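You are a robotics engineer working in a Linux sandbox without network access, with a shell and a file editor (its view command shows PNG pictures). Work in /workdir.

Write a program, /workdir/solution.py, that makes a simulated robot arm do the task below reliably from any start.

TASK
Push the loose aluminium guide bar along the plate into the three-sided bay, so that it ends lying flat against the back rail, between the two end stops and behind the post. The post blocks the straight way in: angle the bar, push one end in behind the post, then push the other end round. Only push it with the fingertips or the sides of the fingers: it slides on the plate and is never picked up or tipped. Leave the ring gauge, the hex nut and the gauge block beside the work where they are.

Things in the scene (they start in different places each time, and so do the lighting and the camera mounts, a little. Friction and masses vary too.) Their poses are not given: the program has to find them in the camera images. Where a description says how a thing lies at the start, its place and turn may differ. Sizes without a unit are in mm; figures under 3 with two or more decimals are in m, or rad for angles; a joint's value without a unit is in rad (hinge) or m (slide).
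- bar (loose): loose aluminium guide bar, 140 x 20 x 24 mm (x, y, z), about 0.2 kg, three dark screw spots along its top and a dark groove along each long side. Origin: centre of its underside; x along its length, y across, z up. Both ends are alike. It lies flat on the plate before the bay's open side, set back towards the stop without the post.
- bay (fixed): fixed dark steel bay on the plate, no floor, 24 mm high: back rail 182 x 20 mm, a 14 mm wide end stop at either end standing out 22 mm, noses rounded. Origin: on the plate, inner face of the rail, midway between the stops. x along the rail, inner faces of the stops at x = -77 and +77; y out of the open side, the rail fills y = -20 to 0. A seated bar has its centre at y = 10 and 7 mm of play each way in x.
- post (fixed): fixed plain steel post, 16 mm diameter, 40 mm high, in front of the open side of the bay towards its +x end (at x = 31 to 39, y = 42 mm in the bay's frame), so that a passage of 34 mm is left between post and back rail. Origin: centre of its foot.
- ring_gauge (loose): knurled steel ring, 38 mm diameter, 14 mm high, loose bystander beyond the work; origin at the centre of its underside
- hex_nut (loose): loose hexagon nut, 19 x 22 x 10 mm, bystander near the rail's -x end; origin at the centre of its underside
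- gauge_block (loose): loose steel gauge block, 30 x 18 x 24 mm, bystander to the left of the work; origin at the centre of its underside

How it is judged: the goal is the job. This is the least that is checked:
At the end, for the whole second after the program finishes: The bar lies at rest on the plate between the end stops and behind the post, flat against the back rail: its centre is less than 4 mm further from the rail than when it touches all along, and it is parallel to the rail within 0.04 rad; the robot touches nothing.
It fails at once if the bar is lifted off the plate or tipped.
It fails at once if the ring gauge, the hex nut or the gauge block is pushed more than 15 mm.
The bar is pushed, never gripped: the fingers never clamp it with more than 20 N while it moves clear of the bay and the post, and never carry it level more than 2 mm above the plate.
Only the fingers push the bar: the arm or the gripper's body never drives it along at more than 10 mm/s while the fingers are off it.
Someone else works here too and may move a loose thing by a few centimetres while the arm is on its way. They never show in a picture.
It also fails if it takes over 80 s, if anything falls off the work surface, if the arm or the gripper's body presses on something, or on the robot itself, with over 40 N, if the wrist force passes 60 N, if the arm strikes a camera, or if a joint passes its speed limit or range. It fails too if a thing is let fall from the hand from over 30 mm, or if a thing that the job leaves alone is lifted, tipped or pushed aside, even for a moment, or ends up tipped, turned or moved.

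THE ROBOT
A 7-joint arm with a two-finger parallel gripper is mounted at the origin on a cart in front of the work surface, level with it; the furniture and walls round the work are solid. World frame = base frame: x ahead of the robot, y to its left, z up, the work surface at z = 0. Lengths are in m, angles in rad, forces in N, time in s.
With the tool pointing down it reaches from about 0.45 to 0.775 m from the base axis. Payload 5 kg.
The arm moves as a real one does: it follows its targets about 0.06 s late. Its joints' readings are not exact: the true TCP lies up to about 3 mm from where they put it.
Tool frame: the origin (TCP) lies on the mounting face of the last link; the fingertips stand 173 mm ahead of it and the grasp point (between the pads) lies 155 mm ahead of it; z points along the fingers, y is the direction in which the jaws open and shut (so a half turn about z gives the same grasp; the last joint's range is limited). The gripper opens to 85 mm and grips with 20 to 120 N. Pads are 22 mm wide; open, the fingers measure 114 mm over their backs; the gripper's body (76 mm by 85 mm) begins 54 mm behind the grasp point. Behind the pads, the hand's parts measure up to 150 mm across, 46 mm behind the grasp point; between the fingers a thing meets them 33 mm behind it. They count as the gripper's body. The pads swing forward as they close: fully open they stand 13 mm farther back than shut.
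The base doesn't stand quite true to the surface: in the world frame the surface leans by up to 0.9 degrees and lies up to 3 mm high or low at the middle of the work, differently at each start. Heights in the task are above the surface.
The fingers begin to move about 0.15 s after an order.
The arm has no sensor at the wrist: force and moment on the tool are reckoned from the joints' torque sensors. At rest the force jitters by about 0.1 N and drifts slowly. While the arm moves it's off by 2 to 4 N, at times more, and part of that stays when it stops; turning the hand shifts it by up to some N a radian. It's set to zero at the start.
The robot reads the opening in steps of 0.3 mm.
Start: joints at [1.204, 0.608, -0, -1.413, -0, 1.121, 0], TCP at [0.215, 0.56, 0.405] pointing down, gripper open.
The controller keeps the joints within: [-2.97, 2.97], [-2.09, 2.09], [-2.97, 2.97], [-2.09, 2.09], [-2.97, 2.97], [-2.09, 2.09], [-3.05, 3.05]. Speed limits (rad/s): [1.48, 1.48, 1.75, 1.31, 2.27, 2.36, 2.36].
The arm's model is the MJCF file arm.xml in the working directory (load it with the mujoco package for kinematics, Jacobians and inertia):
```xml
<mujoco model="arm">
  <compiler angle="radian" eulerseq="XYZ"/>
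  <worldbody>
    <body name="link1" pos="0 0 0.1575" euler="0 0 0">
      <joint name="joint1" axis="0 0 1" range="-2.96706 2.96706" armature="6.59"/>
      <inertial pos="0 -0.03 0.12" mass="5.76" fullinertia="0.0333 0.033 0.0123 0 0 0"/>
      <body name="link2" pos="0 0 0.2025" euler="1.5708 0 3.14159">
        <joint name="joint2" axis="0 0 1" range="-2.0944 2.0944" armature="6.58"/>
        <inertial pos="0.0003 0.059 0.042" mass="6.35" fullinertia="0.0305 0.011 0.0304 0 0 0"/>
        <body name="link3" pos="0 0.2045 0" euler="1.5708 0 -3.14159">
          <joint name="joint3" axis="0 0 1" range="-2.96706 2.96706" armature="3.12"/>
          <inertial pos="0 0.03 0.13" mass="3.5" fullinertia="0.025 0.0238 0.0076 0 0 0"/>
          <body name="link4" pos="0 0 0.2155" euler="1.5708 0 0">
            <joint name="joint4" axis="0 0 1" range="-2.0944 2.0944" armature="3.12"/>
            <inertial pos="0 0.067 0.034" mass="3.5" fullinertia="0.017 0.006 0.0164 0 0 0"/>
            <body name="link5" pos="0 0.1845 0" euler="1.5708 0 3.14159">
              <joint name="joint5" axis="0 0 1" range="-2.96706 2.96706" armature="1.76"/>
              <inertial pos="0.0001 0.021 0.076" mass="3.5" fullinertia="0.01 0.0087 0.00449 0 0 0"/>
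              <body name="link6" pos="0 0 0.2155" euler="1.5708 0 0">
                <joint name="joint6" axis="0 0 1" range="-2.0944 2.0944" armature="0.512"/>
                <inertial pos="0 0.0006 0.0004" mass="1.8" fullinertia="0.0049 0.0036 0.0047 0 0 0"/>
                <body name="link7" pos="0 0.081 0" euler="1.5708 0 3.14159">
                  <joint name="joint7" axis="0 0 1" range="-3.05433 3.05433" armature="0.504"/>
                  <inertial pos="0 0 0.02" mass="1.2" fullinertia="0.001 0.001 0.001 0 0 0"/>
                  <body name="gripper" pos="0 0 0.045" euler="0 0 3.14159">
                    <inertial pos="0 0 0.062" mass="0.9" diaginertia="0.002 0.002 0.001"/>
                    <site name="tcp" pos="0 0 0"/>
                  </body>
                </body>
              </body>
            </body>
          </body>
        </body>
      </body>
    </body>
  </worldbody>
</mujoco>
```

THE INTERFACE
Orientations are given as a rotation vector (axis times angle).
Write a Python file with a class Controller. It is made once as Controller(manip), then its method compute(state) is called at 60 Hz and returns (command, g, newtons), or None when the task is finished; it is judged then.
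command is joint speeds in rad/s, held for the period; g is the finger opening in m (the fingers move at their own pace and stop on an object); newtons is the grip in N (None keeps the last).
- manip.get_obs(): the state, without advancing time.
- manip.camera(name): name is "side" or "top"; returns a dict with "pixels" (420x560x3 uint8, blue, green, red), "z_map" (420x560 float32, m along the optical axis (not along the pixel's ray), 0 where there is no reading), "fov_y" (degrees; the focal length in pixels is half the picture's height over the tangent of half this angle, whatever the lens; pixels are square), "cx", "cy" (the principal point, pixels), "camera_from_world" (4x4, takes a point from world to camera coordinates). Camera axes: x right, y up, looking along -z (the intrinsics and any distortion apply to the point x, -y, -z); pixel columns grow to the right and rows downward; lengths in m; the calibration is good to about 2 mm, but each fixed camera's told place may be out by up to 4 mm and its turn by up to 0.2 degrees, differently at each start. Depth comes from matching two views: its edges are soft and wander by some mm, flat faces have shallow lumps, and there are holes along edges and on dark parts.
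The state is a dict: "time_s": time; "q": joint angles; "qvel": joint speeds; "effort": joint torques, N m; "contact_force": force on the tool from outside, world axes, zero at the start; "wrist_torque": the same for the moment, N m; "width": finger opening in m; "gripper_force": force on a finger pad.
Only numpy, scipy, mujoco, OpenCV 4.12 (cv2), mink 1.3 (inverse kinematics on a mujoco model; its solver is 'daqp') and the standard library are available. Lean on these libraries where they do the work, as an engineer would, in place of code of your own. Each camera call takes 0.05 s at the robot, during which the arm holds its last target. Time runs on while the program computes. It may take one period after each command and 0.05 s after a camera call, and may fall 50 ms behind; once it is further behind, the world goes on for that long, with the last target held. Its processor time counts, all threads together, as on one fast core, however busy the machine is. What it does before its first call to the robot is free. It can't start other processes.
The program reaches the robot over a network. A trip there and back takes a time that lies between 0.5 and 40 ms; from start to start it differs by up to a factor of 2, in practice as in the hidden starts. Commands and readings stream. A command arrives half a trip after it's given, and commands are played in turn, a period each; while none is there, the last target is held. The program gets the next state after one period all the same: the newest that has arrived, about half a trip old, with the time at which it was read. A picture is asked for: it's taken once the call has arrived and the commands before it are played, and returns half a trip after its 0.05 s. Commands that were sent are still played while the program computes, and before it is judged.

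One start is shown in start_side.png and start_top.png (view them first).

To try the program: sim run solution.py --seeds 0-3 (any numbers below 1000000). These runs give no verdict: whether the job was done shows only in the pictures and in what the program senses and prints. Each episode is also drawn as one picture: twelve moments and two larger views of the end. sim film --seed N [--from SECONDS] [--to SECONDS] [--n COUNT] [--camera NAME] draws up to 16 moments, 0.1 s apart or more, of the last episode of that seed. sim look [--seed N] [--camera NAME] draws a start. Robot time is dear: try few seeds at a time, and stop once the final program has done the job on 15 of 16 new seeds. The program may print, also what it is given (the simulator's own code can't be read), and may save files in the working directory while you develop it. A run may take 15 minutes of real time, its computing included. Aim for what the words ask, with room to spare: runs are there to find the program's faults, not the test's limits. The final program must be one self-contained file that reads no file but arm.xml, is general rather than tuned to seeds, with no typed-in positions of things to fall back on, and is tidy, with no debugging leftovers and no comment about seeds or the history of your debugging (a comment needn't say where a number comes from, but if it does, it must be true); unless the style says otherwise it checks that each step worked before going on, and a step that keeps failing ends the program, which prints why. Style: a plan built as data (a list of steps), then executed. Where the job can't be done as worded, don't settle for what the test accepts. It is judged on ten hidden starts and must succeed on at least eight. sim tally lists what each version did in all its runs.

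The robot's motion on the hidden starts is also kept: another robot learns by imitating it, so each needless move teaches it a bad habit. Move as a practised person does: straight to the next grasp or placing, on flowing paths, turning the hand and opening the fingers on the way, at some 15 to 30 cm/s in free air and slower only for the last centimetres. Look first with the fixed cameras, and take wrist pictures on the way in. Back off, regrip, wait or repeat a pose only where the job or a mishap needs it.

View /workdir/start_side.png

View /workdir/start_top.png

```bash
cd /workdir; ls -la; sim --help; sim run --help; sim film --help; sim look --help; nproc; python -c "import matplotlib; print(matplotlib.__version__)"
```

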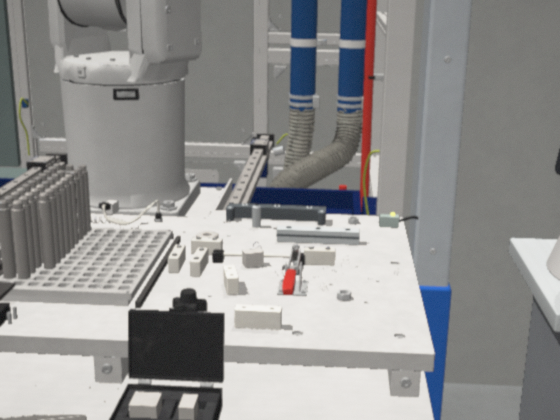

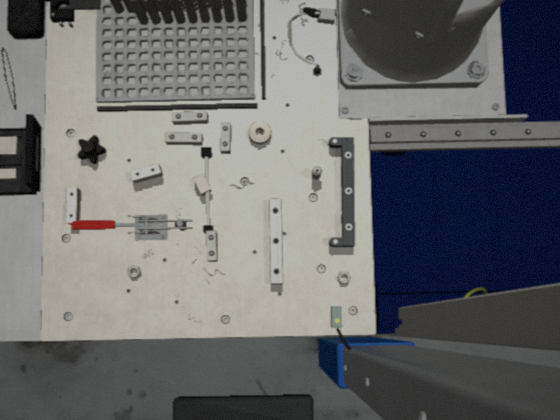

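```text
total 696
drwxr-xr-x  3 agent agent   4096 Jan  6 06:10 .
drwxr-xr-x 23 root  root    4096 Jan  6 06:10 ..
-rw-r--r--  1 agent agent   2242 Jan  1  1970 arm.xml
drwxr-xr-x  2 agent agent   4096 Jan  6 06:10 pics
-rw-r--r--  1 agent agent 318753 Jan  1  1970 start_side.png
-rw-r--r--  1 agent agent 374380 Jan  1  1970 start_top.png
usage: sim [-h] {run,look,film,tally} ...

positional arguments:
  {run,look,film,tally}

options:
  -h, --help            show this help message and exit
usage: sim run [-h] [--seeds SEEDS] [--film] program

positional arguments:
  program

options:
  -h, --help     show this help message and exit
  --seeds SEEDS
  --film
usage: sim film [-h] [--seed SEED] [--from START] [--to STOP] [--n N]
                [--camera CAMERA]

options:
  -h, --help       show this help message and exit
  --seed SEED
  --from START
  --to STOP
  --n N
  --camera CAMERA
usage: sim look [-h] [--seed SEED] [--camera CAMERA]

options:
  -h, --help       show this help message and exit
  --seed SEED
  --camera CAMERA
4
Traceback (most recent call last):
  File "<string>", line 1, in <module>
    import matplotlib; print(matplotlib.__version__)
    ^^^^^^^^^^^^^^^^^
ModuleNotFoundError: No module named 'matplotlib'
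```

```bash
cd /workdir; mkdir -p data; cat > grab.py <<'E'
import numpy as np, pickle, time, os
class Controller:
    def __init__(s, m):
        s.m=m
    def compute(s, st):
        d={n:[s.m.camera(n) for _ in range(2)] for n in ("top","side")}
        d['st']=st
        n=len(os.listdir('data'))
        pickle.dump(d,open(f'data/g{n}_{os.getpid()}.pkl','wb'))
        print(n,os.getpid(),st, d['top'][0].keys())
        return None
E
sim run grab.py --seeds 0-5; ls data pics
```

```text
seed 0: ran (1.51 s)
  peaks (forces smoothed over 0.04 s; joint_speed as a share of its limit): {'wrist_N': 0.06, 'joint_speed': 0.0}
  printed:
    2 887 {'time_s': 0.0, 'q': array([ 1.20399822e+00,  6.07799224e-01,  3.20146880e-06, -1.41319902e+00,
           -6.04908608e-08,  1.12059464e+00,  2.94071394e-06]), 'qvel': array([-2.47765314e-03, -9.30445958e-04, -2.29738535e-03,  6.89501501e-05,
            1.37307768e-03,  4.63258518e-03,  4.19646633e-04]), 'effort': array([-2.20587028e-01, -5.85669218e+01, -5.30606528e-01,  2.38032692e+01,
           -6.30285679e-01,  1.60802903e-02,  1.59040485e-02]), 'contact_force': array([0., 0., 0.]), 'wrist_torque': array([-0.00448017, -0.00289794, -0.00673888]), 'gripper_force': 0.0, 'width': 0.085412} dict_keys(['pixels', 'z_map', 'fov_y', 'cx', 'cy', 'camera_from_world'])
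seed 1: ran (1.51 s)
  peaks (forces smoothed over 0.04 s; joint_speed as a share of its limit): {'wrist_N': 0.02, 'joint_speed': 0.0}
  printed:
    0 888 {'time_s': 0.0, 'q': array([ 1.20400034e+00,  6.07801139e-01,  4.30628349e-07, -1.41320102e+00,
            6.36218175e-07,  1.12060017e+00, -8.38025228e-07]), 'qvel': array([-2.09094673e-03, -9.01167073e-05,  2.85371497e-03,  2.17086911e-03,
            1.47943104e-03,  1.69131723e-03,  1.24648560e-03]), 'effort': array([-6.88897956e-01, -5.80954173e+01, -7.38184658e-01,  2.40075084e+01,
           -6.39519893e-01, -1.34099941e-02,  1.53910705e-02]), 'contact_force': array([0., 0., 0.]), 'wrist_torque': array([ 0.00665   , -0.01521489,  0.00450148]), 'gripper_force': 0.0, 'width': 0.085412} dict_keys(['pixels', 'z_map', 'fov_y', 'cx', 'cy', 'camera_from_world'])
seed 2: ran (1.51 s)
  peaks (forces smoothed over 0.04 s; joint_speed as a share of its limit): {'wrist_N': 0.02, 'joint_speed': 0.0}
  printed:
    1 891 {'time_s': 0.0, 'q': array([ 1.20400310e+00,  6.07801149e-01,  1.75614015e-06, -1.41319919e+00,
           -1.62402793e-06,  1.12060181e+00,  4.65785862e-07]), 'qvel': array([ 0.00154608,  0.00103972,  0.00156687, -0.0020217 ,  0.00110369,
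            0.00069825,  0.00042688]), 'effort': array([-1.05356316e-01, -5.86674380e+01, -4.94908276e-01,  2.37594441e+01,
           -6.19858176e-01,  2.53616459e-02, -2.70161755e-03]), 'contact_force': array([0., 0., 0.]), 'wrist_torque': array([ 0.00167478,  0.00873743, -0.00475873]), 'gripper_force': 0.0, 'width': 0.085412} dict_keys(['pixels', 'z_map', 'fov_y', 'cx', 'cy', 'camera_from_world'])
seed 3: ran (1.51 s)
  peaks (forces smoothed over 0.04 s; joint_speed as a share of its limit): {'wrist_N': 0.02, 'joint_speed': 0.0}
  printed:
    3 892 {'time_s': 0.0, 'q': array([ 1.20400111e+00,  6.07800802e-01, -2.48687539e-07, -1.41319943e+00,
            3.20320757e-06,  1.12059906e+00,  1.09187510e-06]), 'qvel': array([ 0.00019872,  0.00135574, -0.00043737, -0.00158377, -0.00010372,
           -0.001653  ,  0.00013649]), 'effort': array([ 7.09555926e-01, -5.86129445e+01, -1.04511781e-01,  2.37606492e+01,
           -5.86233414e-01,  3.16742271e-02,  1.89827106e-02]), 'contact_force': array([0., 0., 0.]), 'wrist_torque': array([-0.00442586, -0.00615275, -0.00940862]), 'gripper_force': 0.0, 'width': 0.085412} dict_keys(['pixels', 'z_map', 'fov_y', 'cx', 'cy', 'camera_from_world'])
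seed 4: ran (1.51 s)
  peaks (forces smoothed over 0.04 s; joint_speed as a share of its limit): {'wrist_N': 0.02, 'joint_speed': 0.0}
  printed:
    5 928 {'time_s': 0.0, 'q': array([ 1.20400079e+00,  6.07801116e-01,  9.62797987e-07, -1.41319778e+00,
            9.73138820e-07,  1.12059905e+00, -3.31993191e-06]), 'qvel': array([-0.00084219, -0.00119533, -0.00101968,  0.00082506,  0.0009396 ,
           -0.00043955,  0.00012195]), 'effort': array([-4.50234067e-01, -5.81119956e+01, -6.48231789e-01,  2.39968622e+01,
           -6.48255990e-01,  2.56825576e-03, -6.87637140e-03]), 'contact_force': array([0., 0., 0.]), 'wrist_torque': array([ 0.01747574, -0.0125518 ,  0.01876694]), 'gripper_force': 0.0, 'width': 0.085412} dict_keys(['pixels', 'z_map', 'fov_y', 'cx', 'cy', 'camera_from_world'])
seed 5: ran (1.51 s)
  peaks (forces smoothed over 0.04 s; joint_speed as a share of its limit): {'wrist_N': 0.04, 'joint_speed': 0.0}
  printed:
    4 931 {'time_s': 0.0, 'q': array([ 1.20400132e+00,  6.07799096e-01,  5.86268003e-07, -1.41320239e+00,
            1.27552934e-06,  1.12059629e+00, -3.82855319e-06]), 'qvel': array([-1.46186294e-03, -2.38929169e-03,  9.40269756e-04, -3.97862055e-05,
            1.01542985e-03, -2.94760284e-03, -1.45685820e-03]), 'effort': array([-3.05638215e-01, -5.87273961e+01, -5.78635022e-01,  2.37176884e+01,
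           -6.39607251e-01,  2.46391075e-02,  2.27207379e-02]), 'contact_force': array([0., 0., 0.]), 'wrist_torque': array([-0.0014769 ,  0.0039532 ,  0.00633701]), 'gripper_force': 0.0, 'width': 0.085412} dict_keys(['pixels', 'z_map', 'fov_y', 'cx', 'cy', 'camera_from_world'])
6 run
data:
g0_888.pkl
g1_891.pkl
g2_887.pkl
g3_892.pkl
g4_931.pkl
g5_928.pkl

pics:
```

```bash
cd /workdir; cat > v.py <<'E'
import pickle,glob,cv2,numpy as np
np.set_printoptions(precision=4,suppress=True)
fs=sorted(glob.glob('data/g*.pkl'))
def cloud(c):
    z=c['z_map'];h,w=z.shape;f=h/2/np.tan(np.radians(c['fov_y'])/2)
    u,v=np.meshgrid(np.arange(w),np.arange(h))
    p=np.stack([(u-c['cx'])/f*z,-(v-c['cy'])/f*z,-z,np.ones_like(z)],-1)
    return (p@np.linalg.inv(c['camera_from_world']).T)[...,:3]
ims=[];hs=[];sd=[]
for f in fs:
    d=pickle.load(open(f,'rb'))
    for n in('top','side'):
        c=d[n][0];print(n,c['fov_y'],c['cx'],c['cy']);print(np.linalg.inv(c['camera_from_world'])[:3])
    c=d['top'][0];P=cloud(c)
    hm=cv2.applyColorMap(np.clip((P[...,2]+.01)/.06*255,0,255).astype(np.uint8),cv2.COLORMAP_JET);hm[c['z_map']==0]=0
    cr=lambda a:cv2.resize(a[90:340,190:400],None,fx=3,fy=3,interpolation=cv2.INTER_NEAREST)
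    ims.append(cr(c['pixels']));hs.append(cr(hm))
    print(P[190,345],P[240,276])
cv2.imwrite('a.png',np.vstack([np.hstack(ims[:3]),np.hstack(ims[3:])]))
cv2.imwrite('b.png',np.vstack([np.hstack(hs[:3]),np.hstack(hs[3:])]))
E
python v.py
```

View /workdir/a.png

View /workdir/b.png

```text
top 29.31770921624158 271.1836164113394 217.5149369560343
[[-0.0192  0.9952 -0.0958  0.3778]
 [-0.9998 -0.0184  0.0088 -0.093 ]
 [ 0.007   0.096   0.9954  1.3377]]
side 30.196472157525644 299.3468908836188 211.99106497739413
[[-0.9986  0.0209 -0.0481  0.4476]
 [-0.0523 -0.3246  0.9444  1.1598]
 [ 0.0042  0.9456  0.3252  0.4672]]
[ 0.551  -0.2299 -0.0017] [ 0.4684 -0.1121  0.0045]
top 29.31770921624158 271.1836164113394 217.5149369560343
[[-0.0289  0.991  -0.1307  0.3421]
 [-0.9994 -0.0308 -0.0126 -0.1149]
 [-0.0165  0.1303  0.9913  1.3615]]
side 30.196472157525644 299.3468908836188 211.99106497739413
[[-0.9976 -0.0027 -0.0699  0.4451]
 [-0.0651 -0.3289  0.9421  1.1482]
 [-0.0255  0.9444  0.3279  0.4744]]
[ 0.5632 -0.2245  0.0127] [ 0.4824 -0.1047  0.0031]
top 29.31770921624158 271.1836164113394 217.5149369560343
[[ 0.0041  0.9912 -0.1326  0.3593]
 [-1.      0.0032 -0.0066 -0.0939]
 [-0.0061  0.1326  0.9912  1.3417]]
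side 30.196472157525644 299.3468908836188 211.99106497739413
[[-0.9976  0.0073 -0.0687  0.4244]
 [-0.0675 -0.3129  0.9474  1.1504]
 [-0.0146  0.9497  0.3127  0.4576]]
[ 0.5832 -0.2082  0.0172] [ 0.4973 -0.0932  0.0312]
top 29.31770921624158 271.1836164113394 217.5149369560343
[[-0.0124  0.9914 -0.1305  0.341 ]
 [-0.9999 -0.0136 -0.008  -0.1071]
 [-0.0097  0.1303  0.9914  1.353 ]]
side 30.196472157525644 299.3468908836188 211.99106497739413
[[-0.9958  0.0403 -0.0826  0.4171]
 [-0.0913 -0.3258  0.941   1.1478]
 [ 0.011   0.9446  0.3281  0.46  ]]
[ 0.5636 -0.2222  0.0064] [ 0.4797 -0.1039  0.0075]
top 29.31770921624158 271.1836164113394 217.5149369560343
[[-0.0184  0.99   -0.1397  0.3371]
 [-0.9998 -0.0198 -0.0088 -0.1126]
 [-0.0115  0.1395  0.9902  1.362 ]]
side 30.196472157525644 299.3468908836188 211.99106497739413
[[-0.9988 -0.0044 -0.0487  0.454 ]
 [-0.0444 -0.3348  0.9412  1.1434]
 [-0.0205  0.9423  0.3342  0.4674]]
[ 0.5769 -0.2295 -0.0138] [ 0.4891 -0.1081  0.0105]
top 29.31770921624158 271.1836164113394 217.5149369560343
[[-0.0314  0.9915 -0.1259  0.3747]
 [-0.9995 -0.0301  0.0117 -0.0921]
 [ 0.0078  0.1262  0.992   1.3378]]
side 30.196472157525644 299.3468908836188 211.99106497739413
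[[-0.9954  0.0604 -0.0746  0.435 ]
 [-0.0896 -0.3056  0.9479  1.1626]
 [ 0.0345  0.9502  0.3096  0.4684]]
[ 0.5878 -0.234  -0.0012] [ 0.5073 -0.1149 -0.0098]
```

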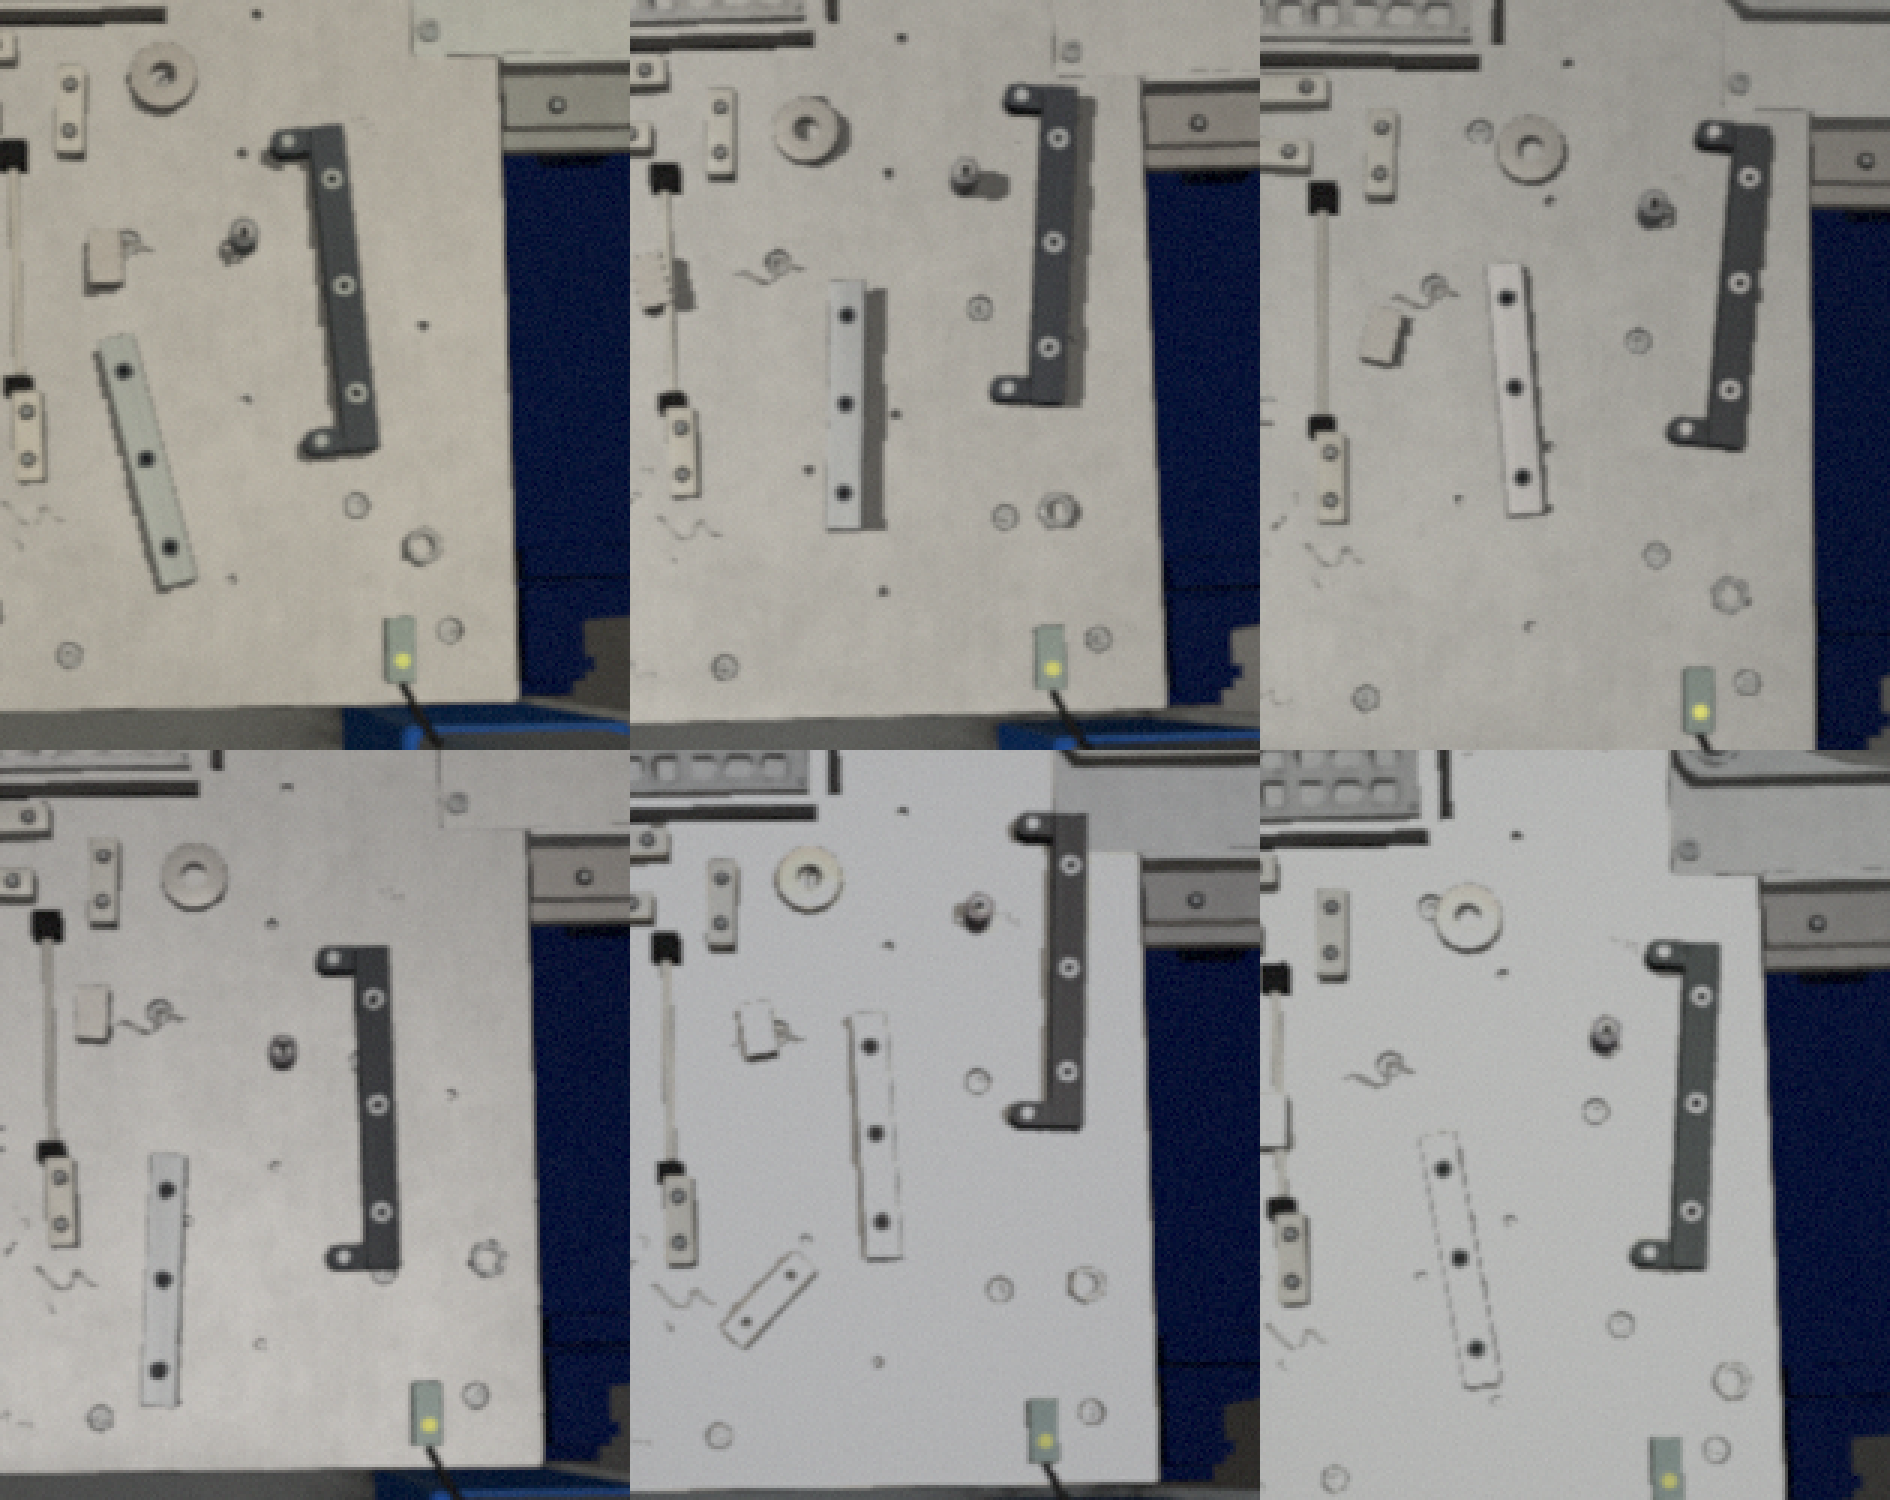

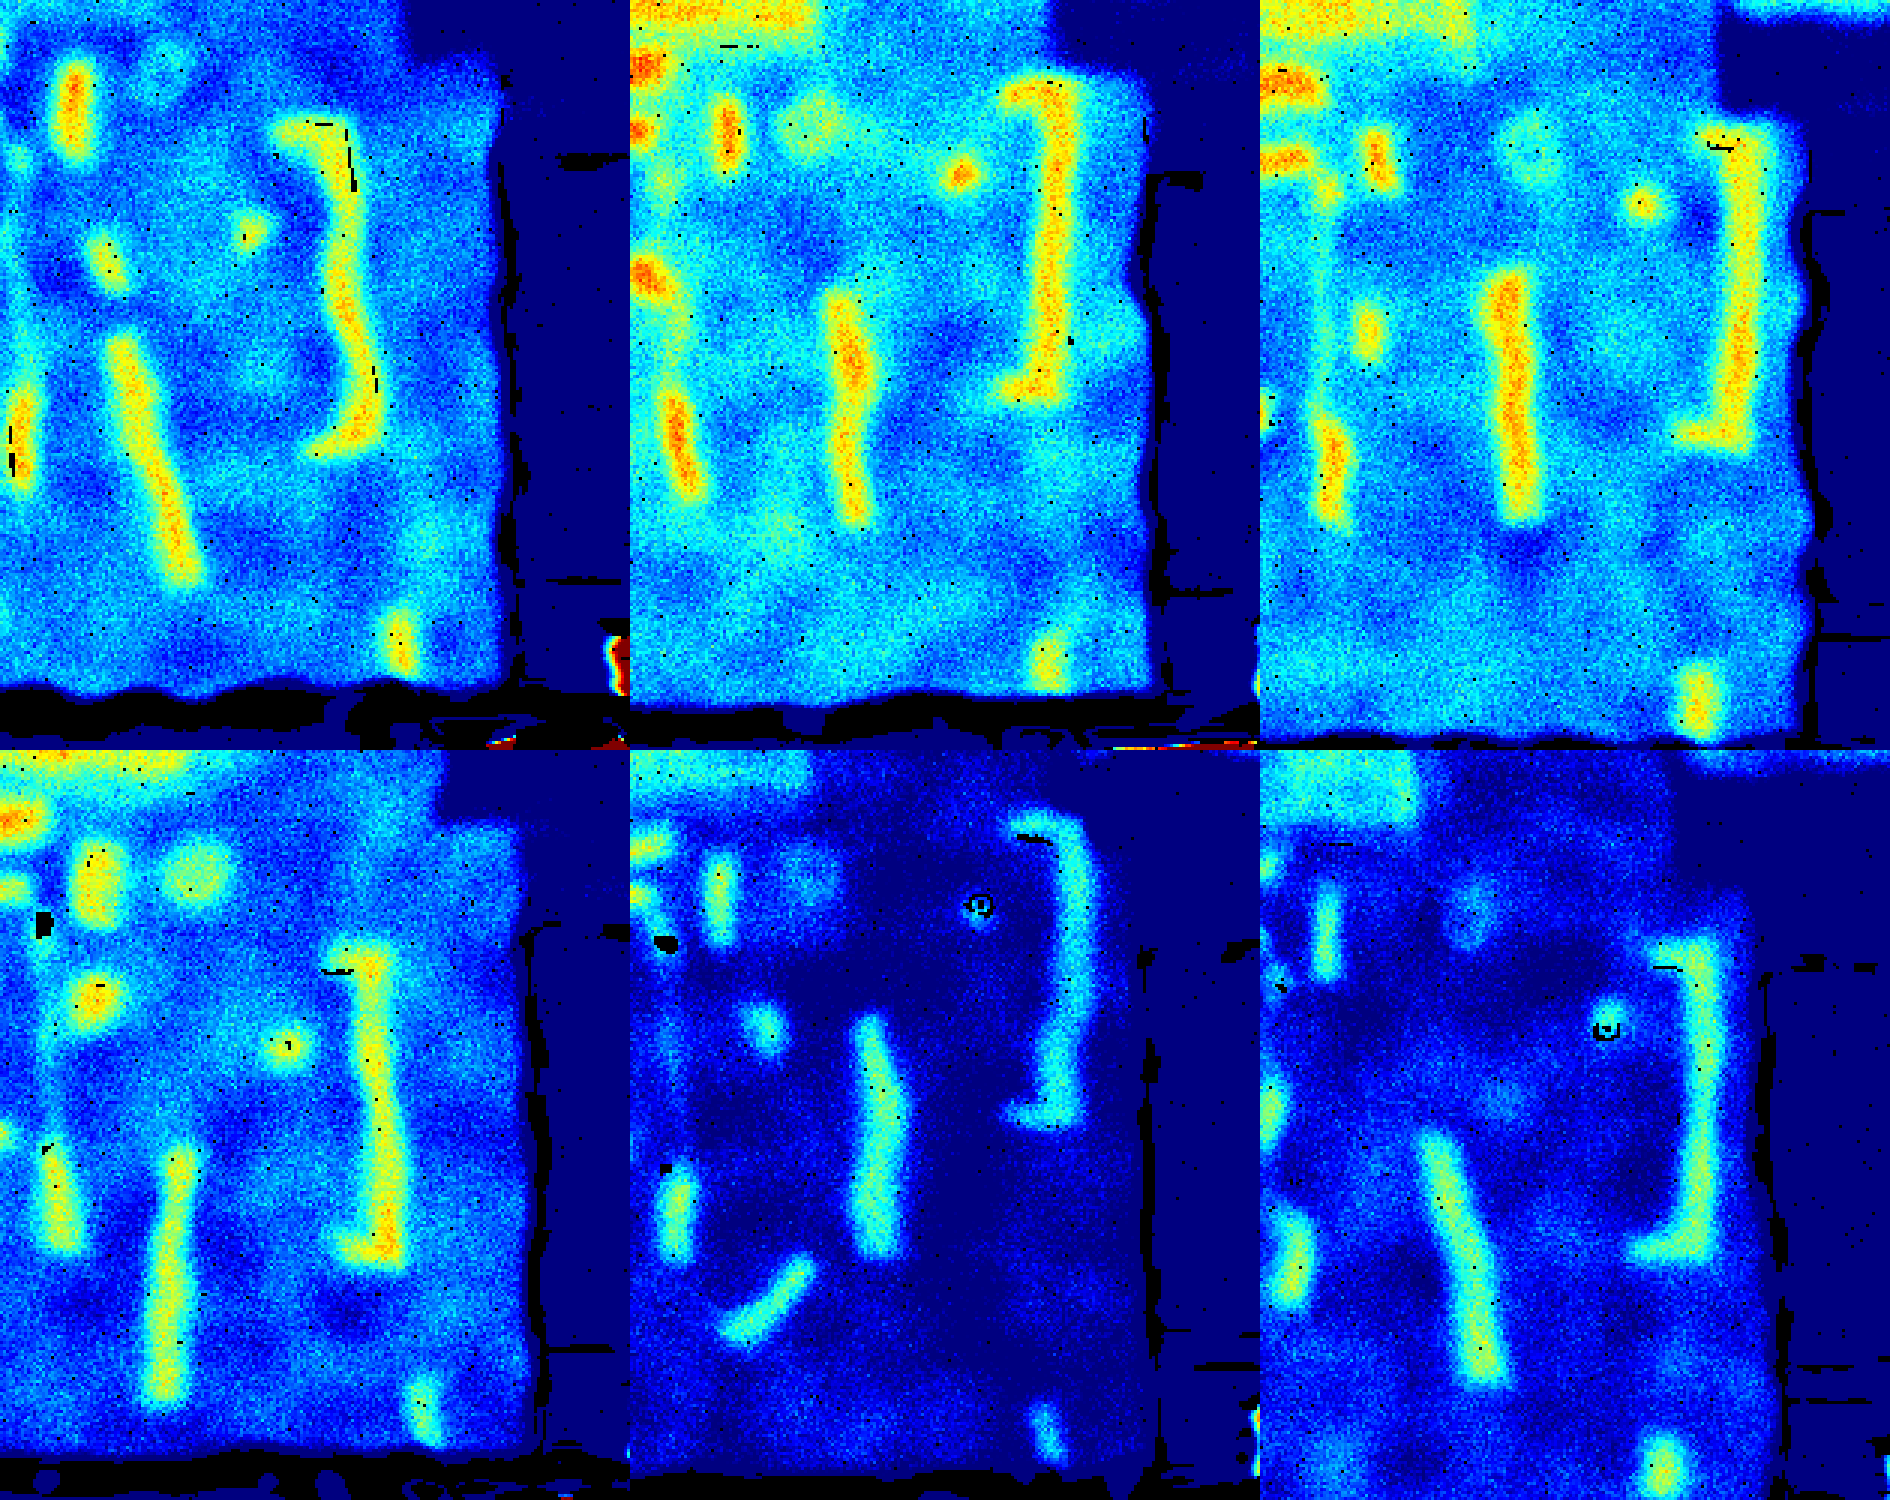

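```bash
cd /workdir; cat > v2.py <<'E'
import pickle,glob,cv2,numpy as np
from v import cloud,fs
ims=[];hs=[]
for f in fs:
    d=pickle.load(open(f,'rb'))
    c=d['side'][0];P=cloud(c)
    hm=cv2.applyColorMap(np.clip((P[...,2]+.01)/.06*255,0,255).astype(np.uint8),cv2.COLORMAP_JET);hm[c['z_map']==0]=0
    cr=lambda a:cv2.resize(a[170:300,180:420],None,fx=4,fy=4,interpolation=cv2.INTER_CUBIC)
    ims.append(cr(c['pixels']));hs.append(cr(hm))
cv2.imwrite('a.png',np.vstack([np.hstack(ims[i:i+2]) for i in(0,2,4)]))
d=pickle.load(open(fs[0],'rb'))
# height map from both
H=np.full((700,700),-1.0)
for n in('top','side'):
    c=d[n][0];P=cloud(c)[c['z_map']>0]
    i=((1.1-P[:,0])*500).astype(int);j=((0.7-P[:,1])*500).astype(int)
    k=(i>=0)&(i<700)&(j>=0)&(j<700)
    np.maximum.at(H,(i[k],j[k]),P[k,2])
hm=cv2.applyColorMap(np.clip((H+.05)/.5*255,0,255).astype(np.uint8),cv2.COLORMAP_JET);hm[H==-1]=0
for x in np.arange(-.2,1.1,.1): cv2.putText(hm,'%.1f'%x,(0,int((1.1-x)*500)),0,.4,(255,255,255))
for y in np.arange(-.6,.7,.1): cv2.putText(hm,'|%.1f'%y,(int((.7-y)*500),10),0,.4,(255,255,255))
cv2.imwrite('b.png',cv2.resize(hm,None,fx=1.6,fy=1.6))
E
python v2.py >/dev/null; sim look --seed 0; sim look --seed 0 --camera foo; ls pics
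```

View /workdir/a.png

View /workdir/b.png

```text
picture: /workdir/pics/look_1.png
look_1.png
refused: cameras: side, top
```

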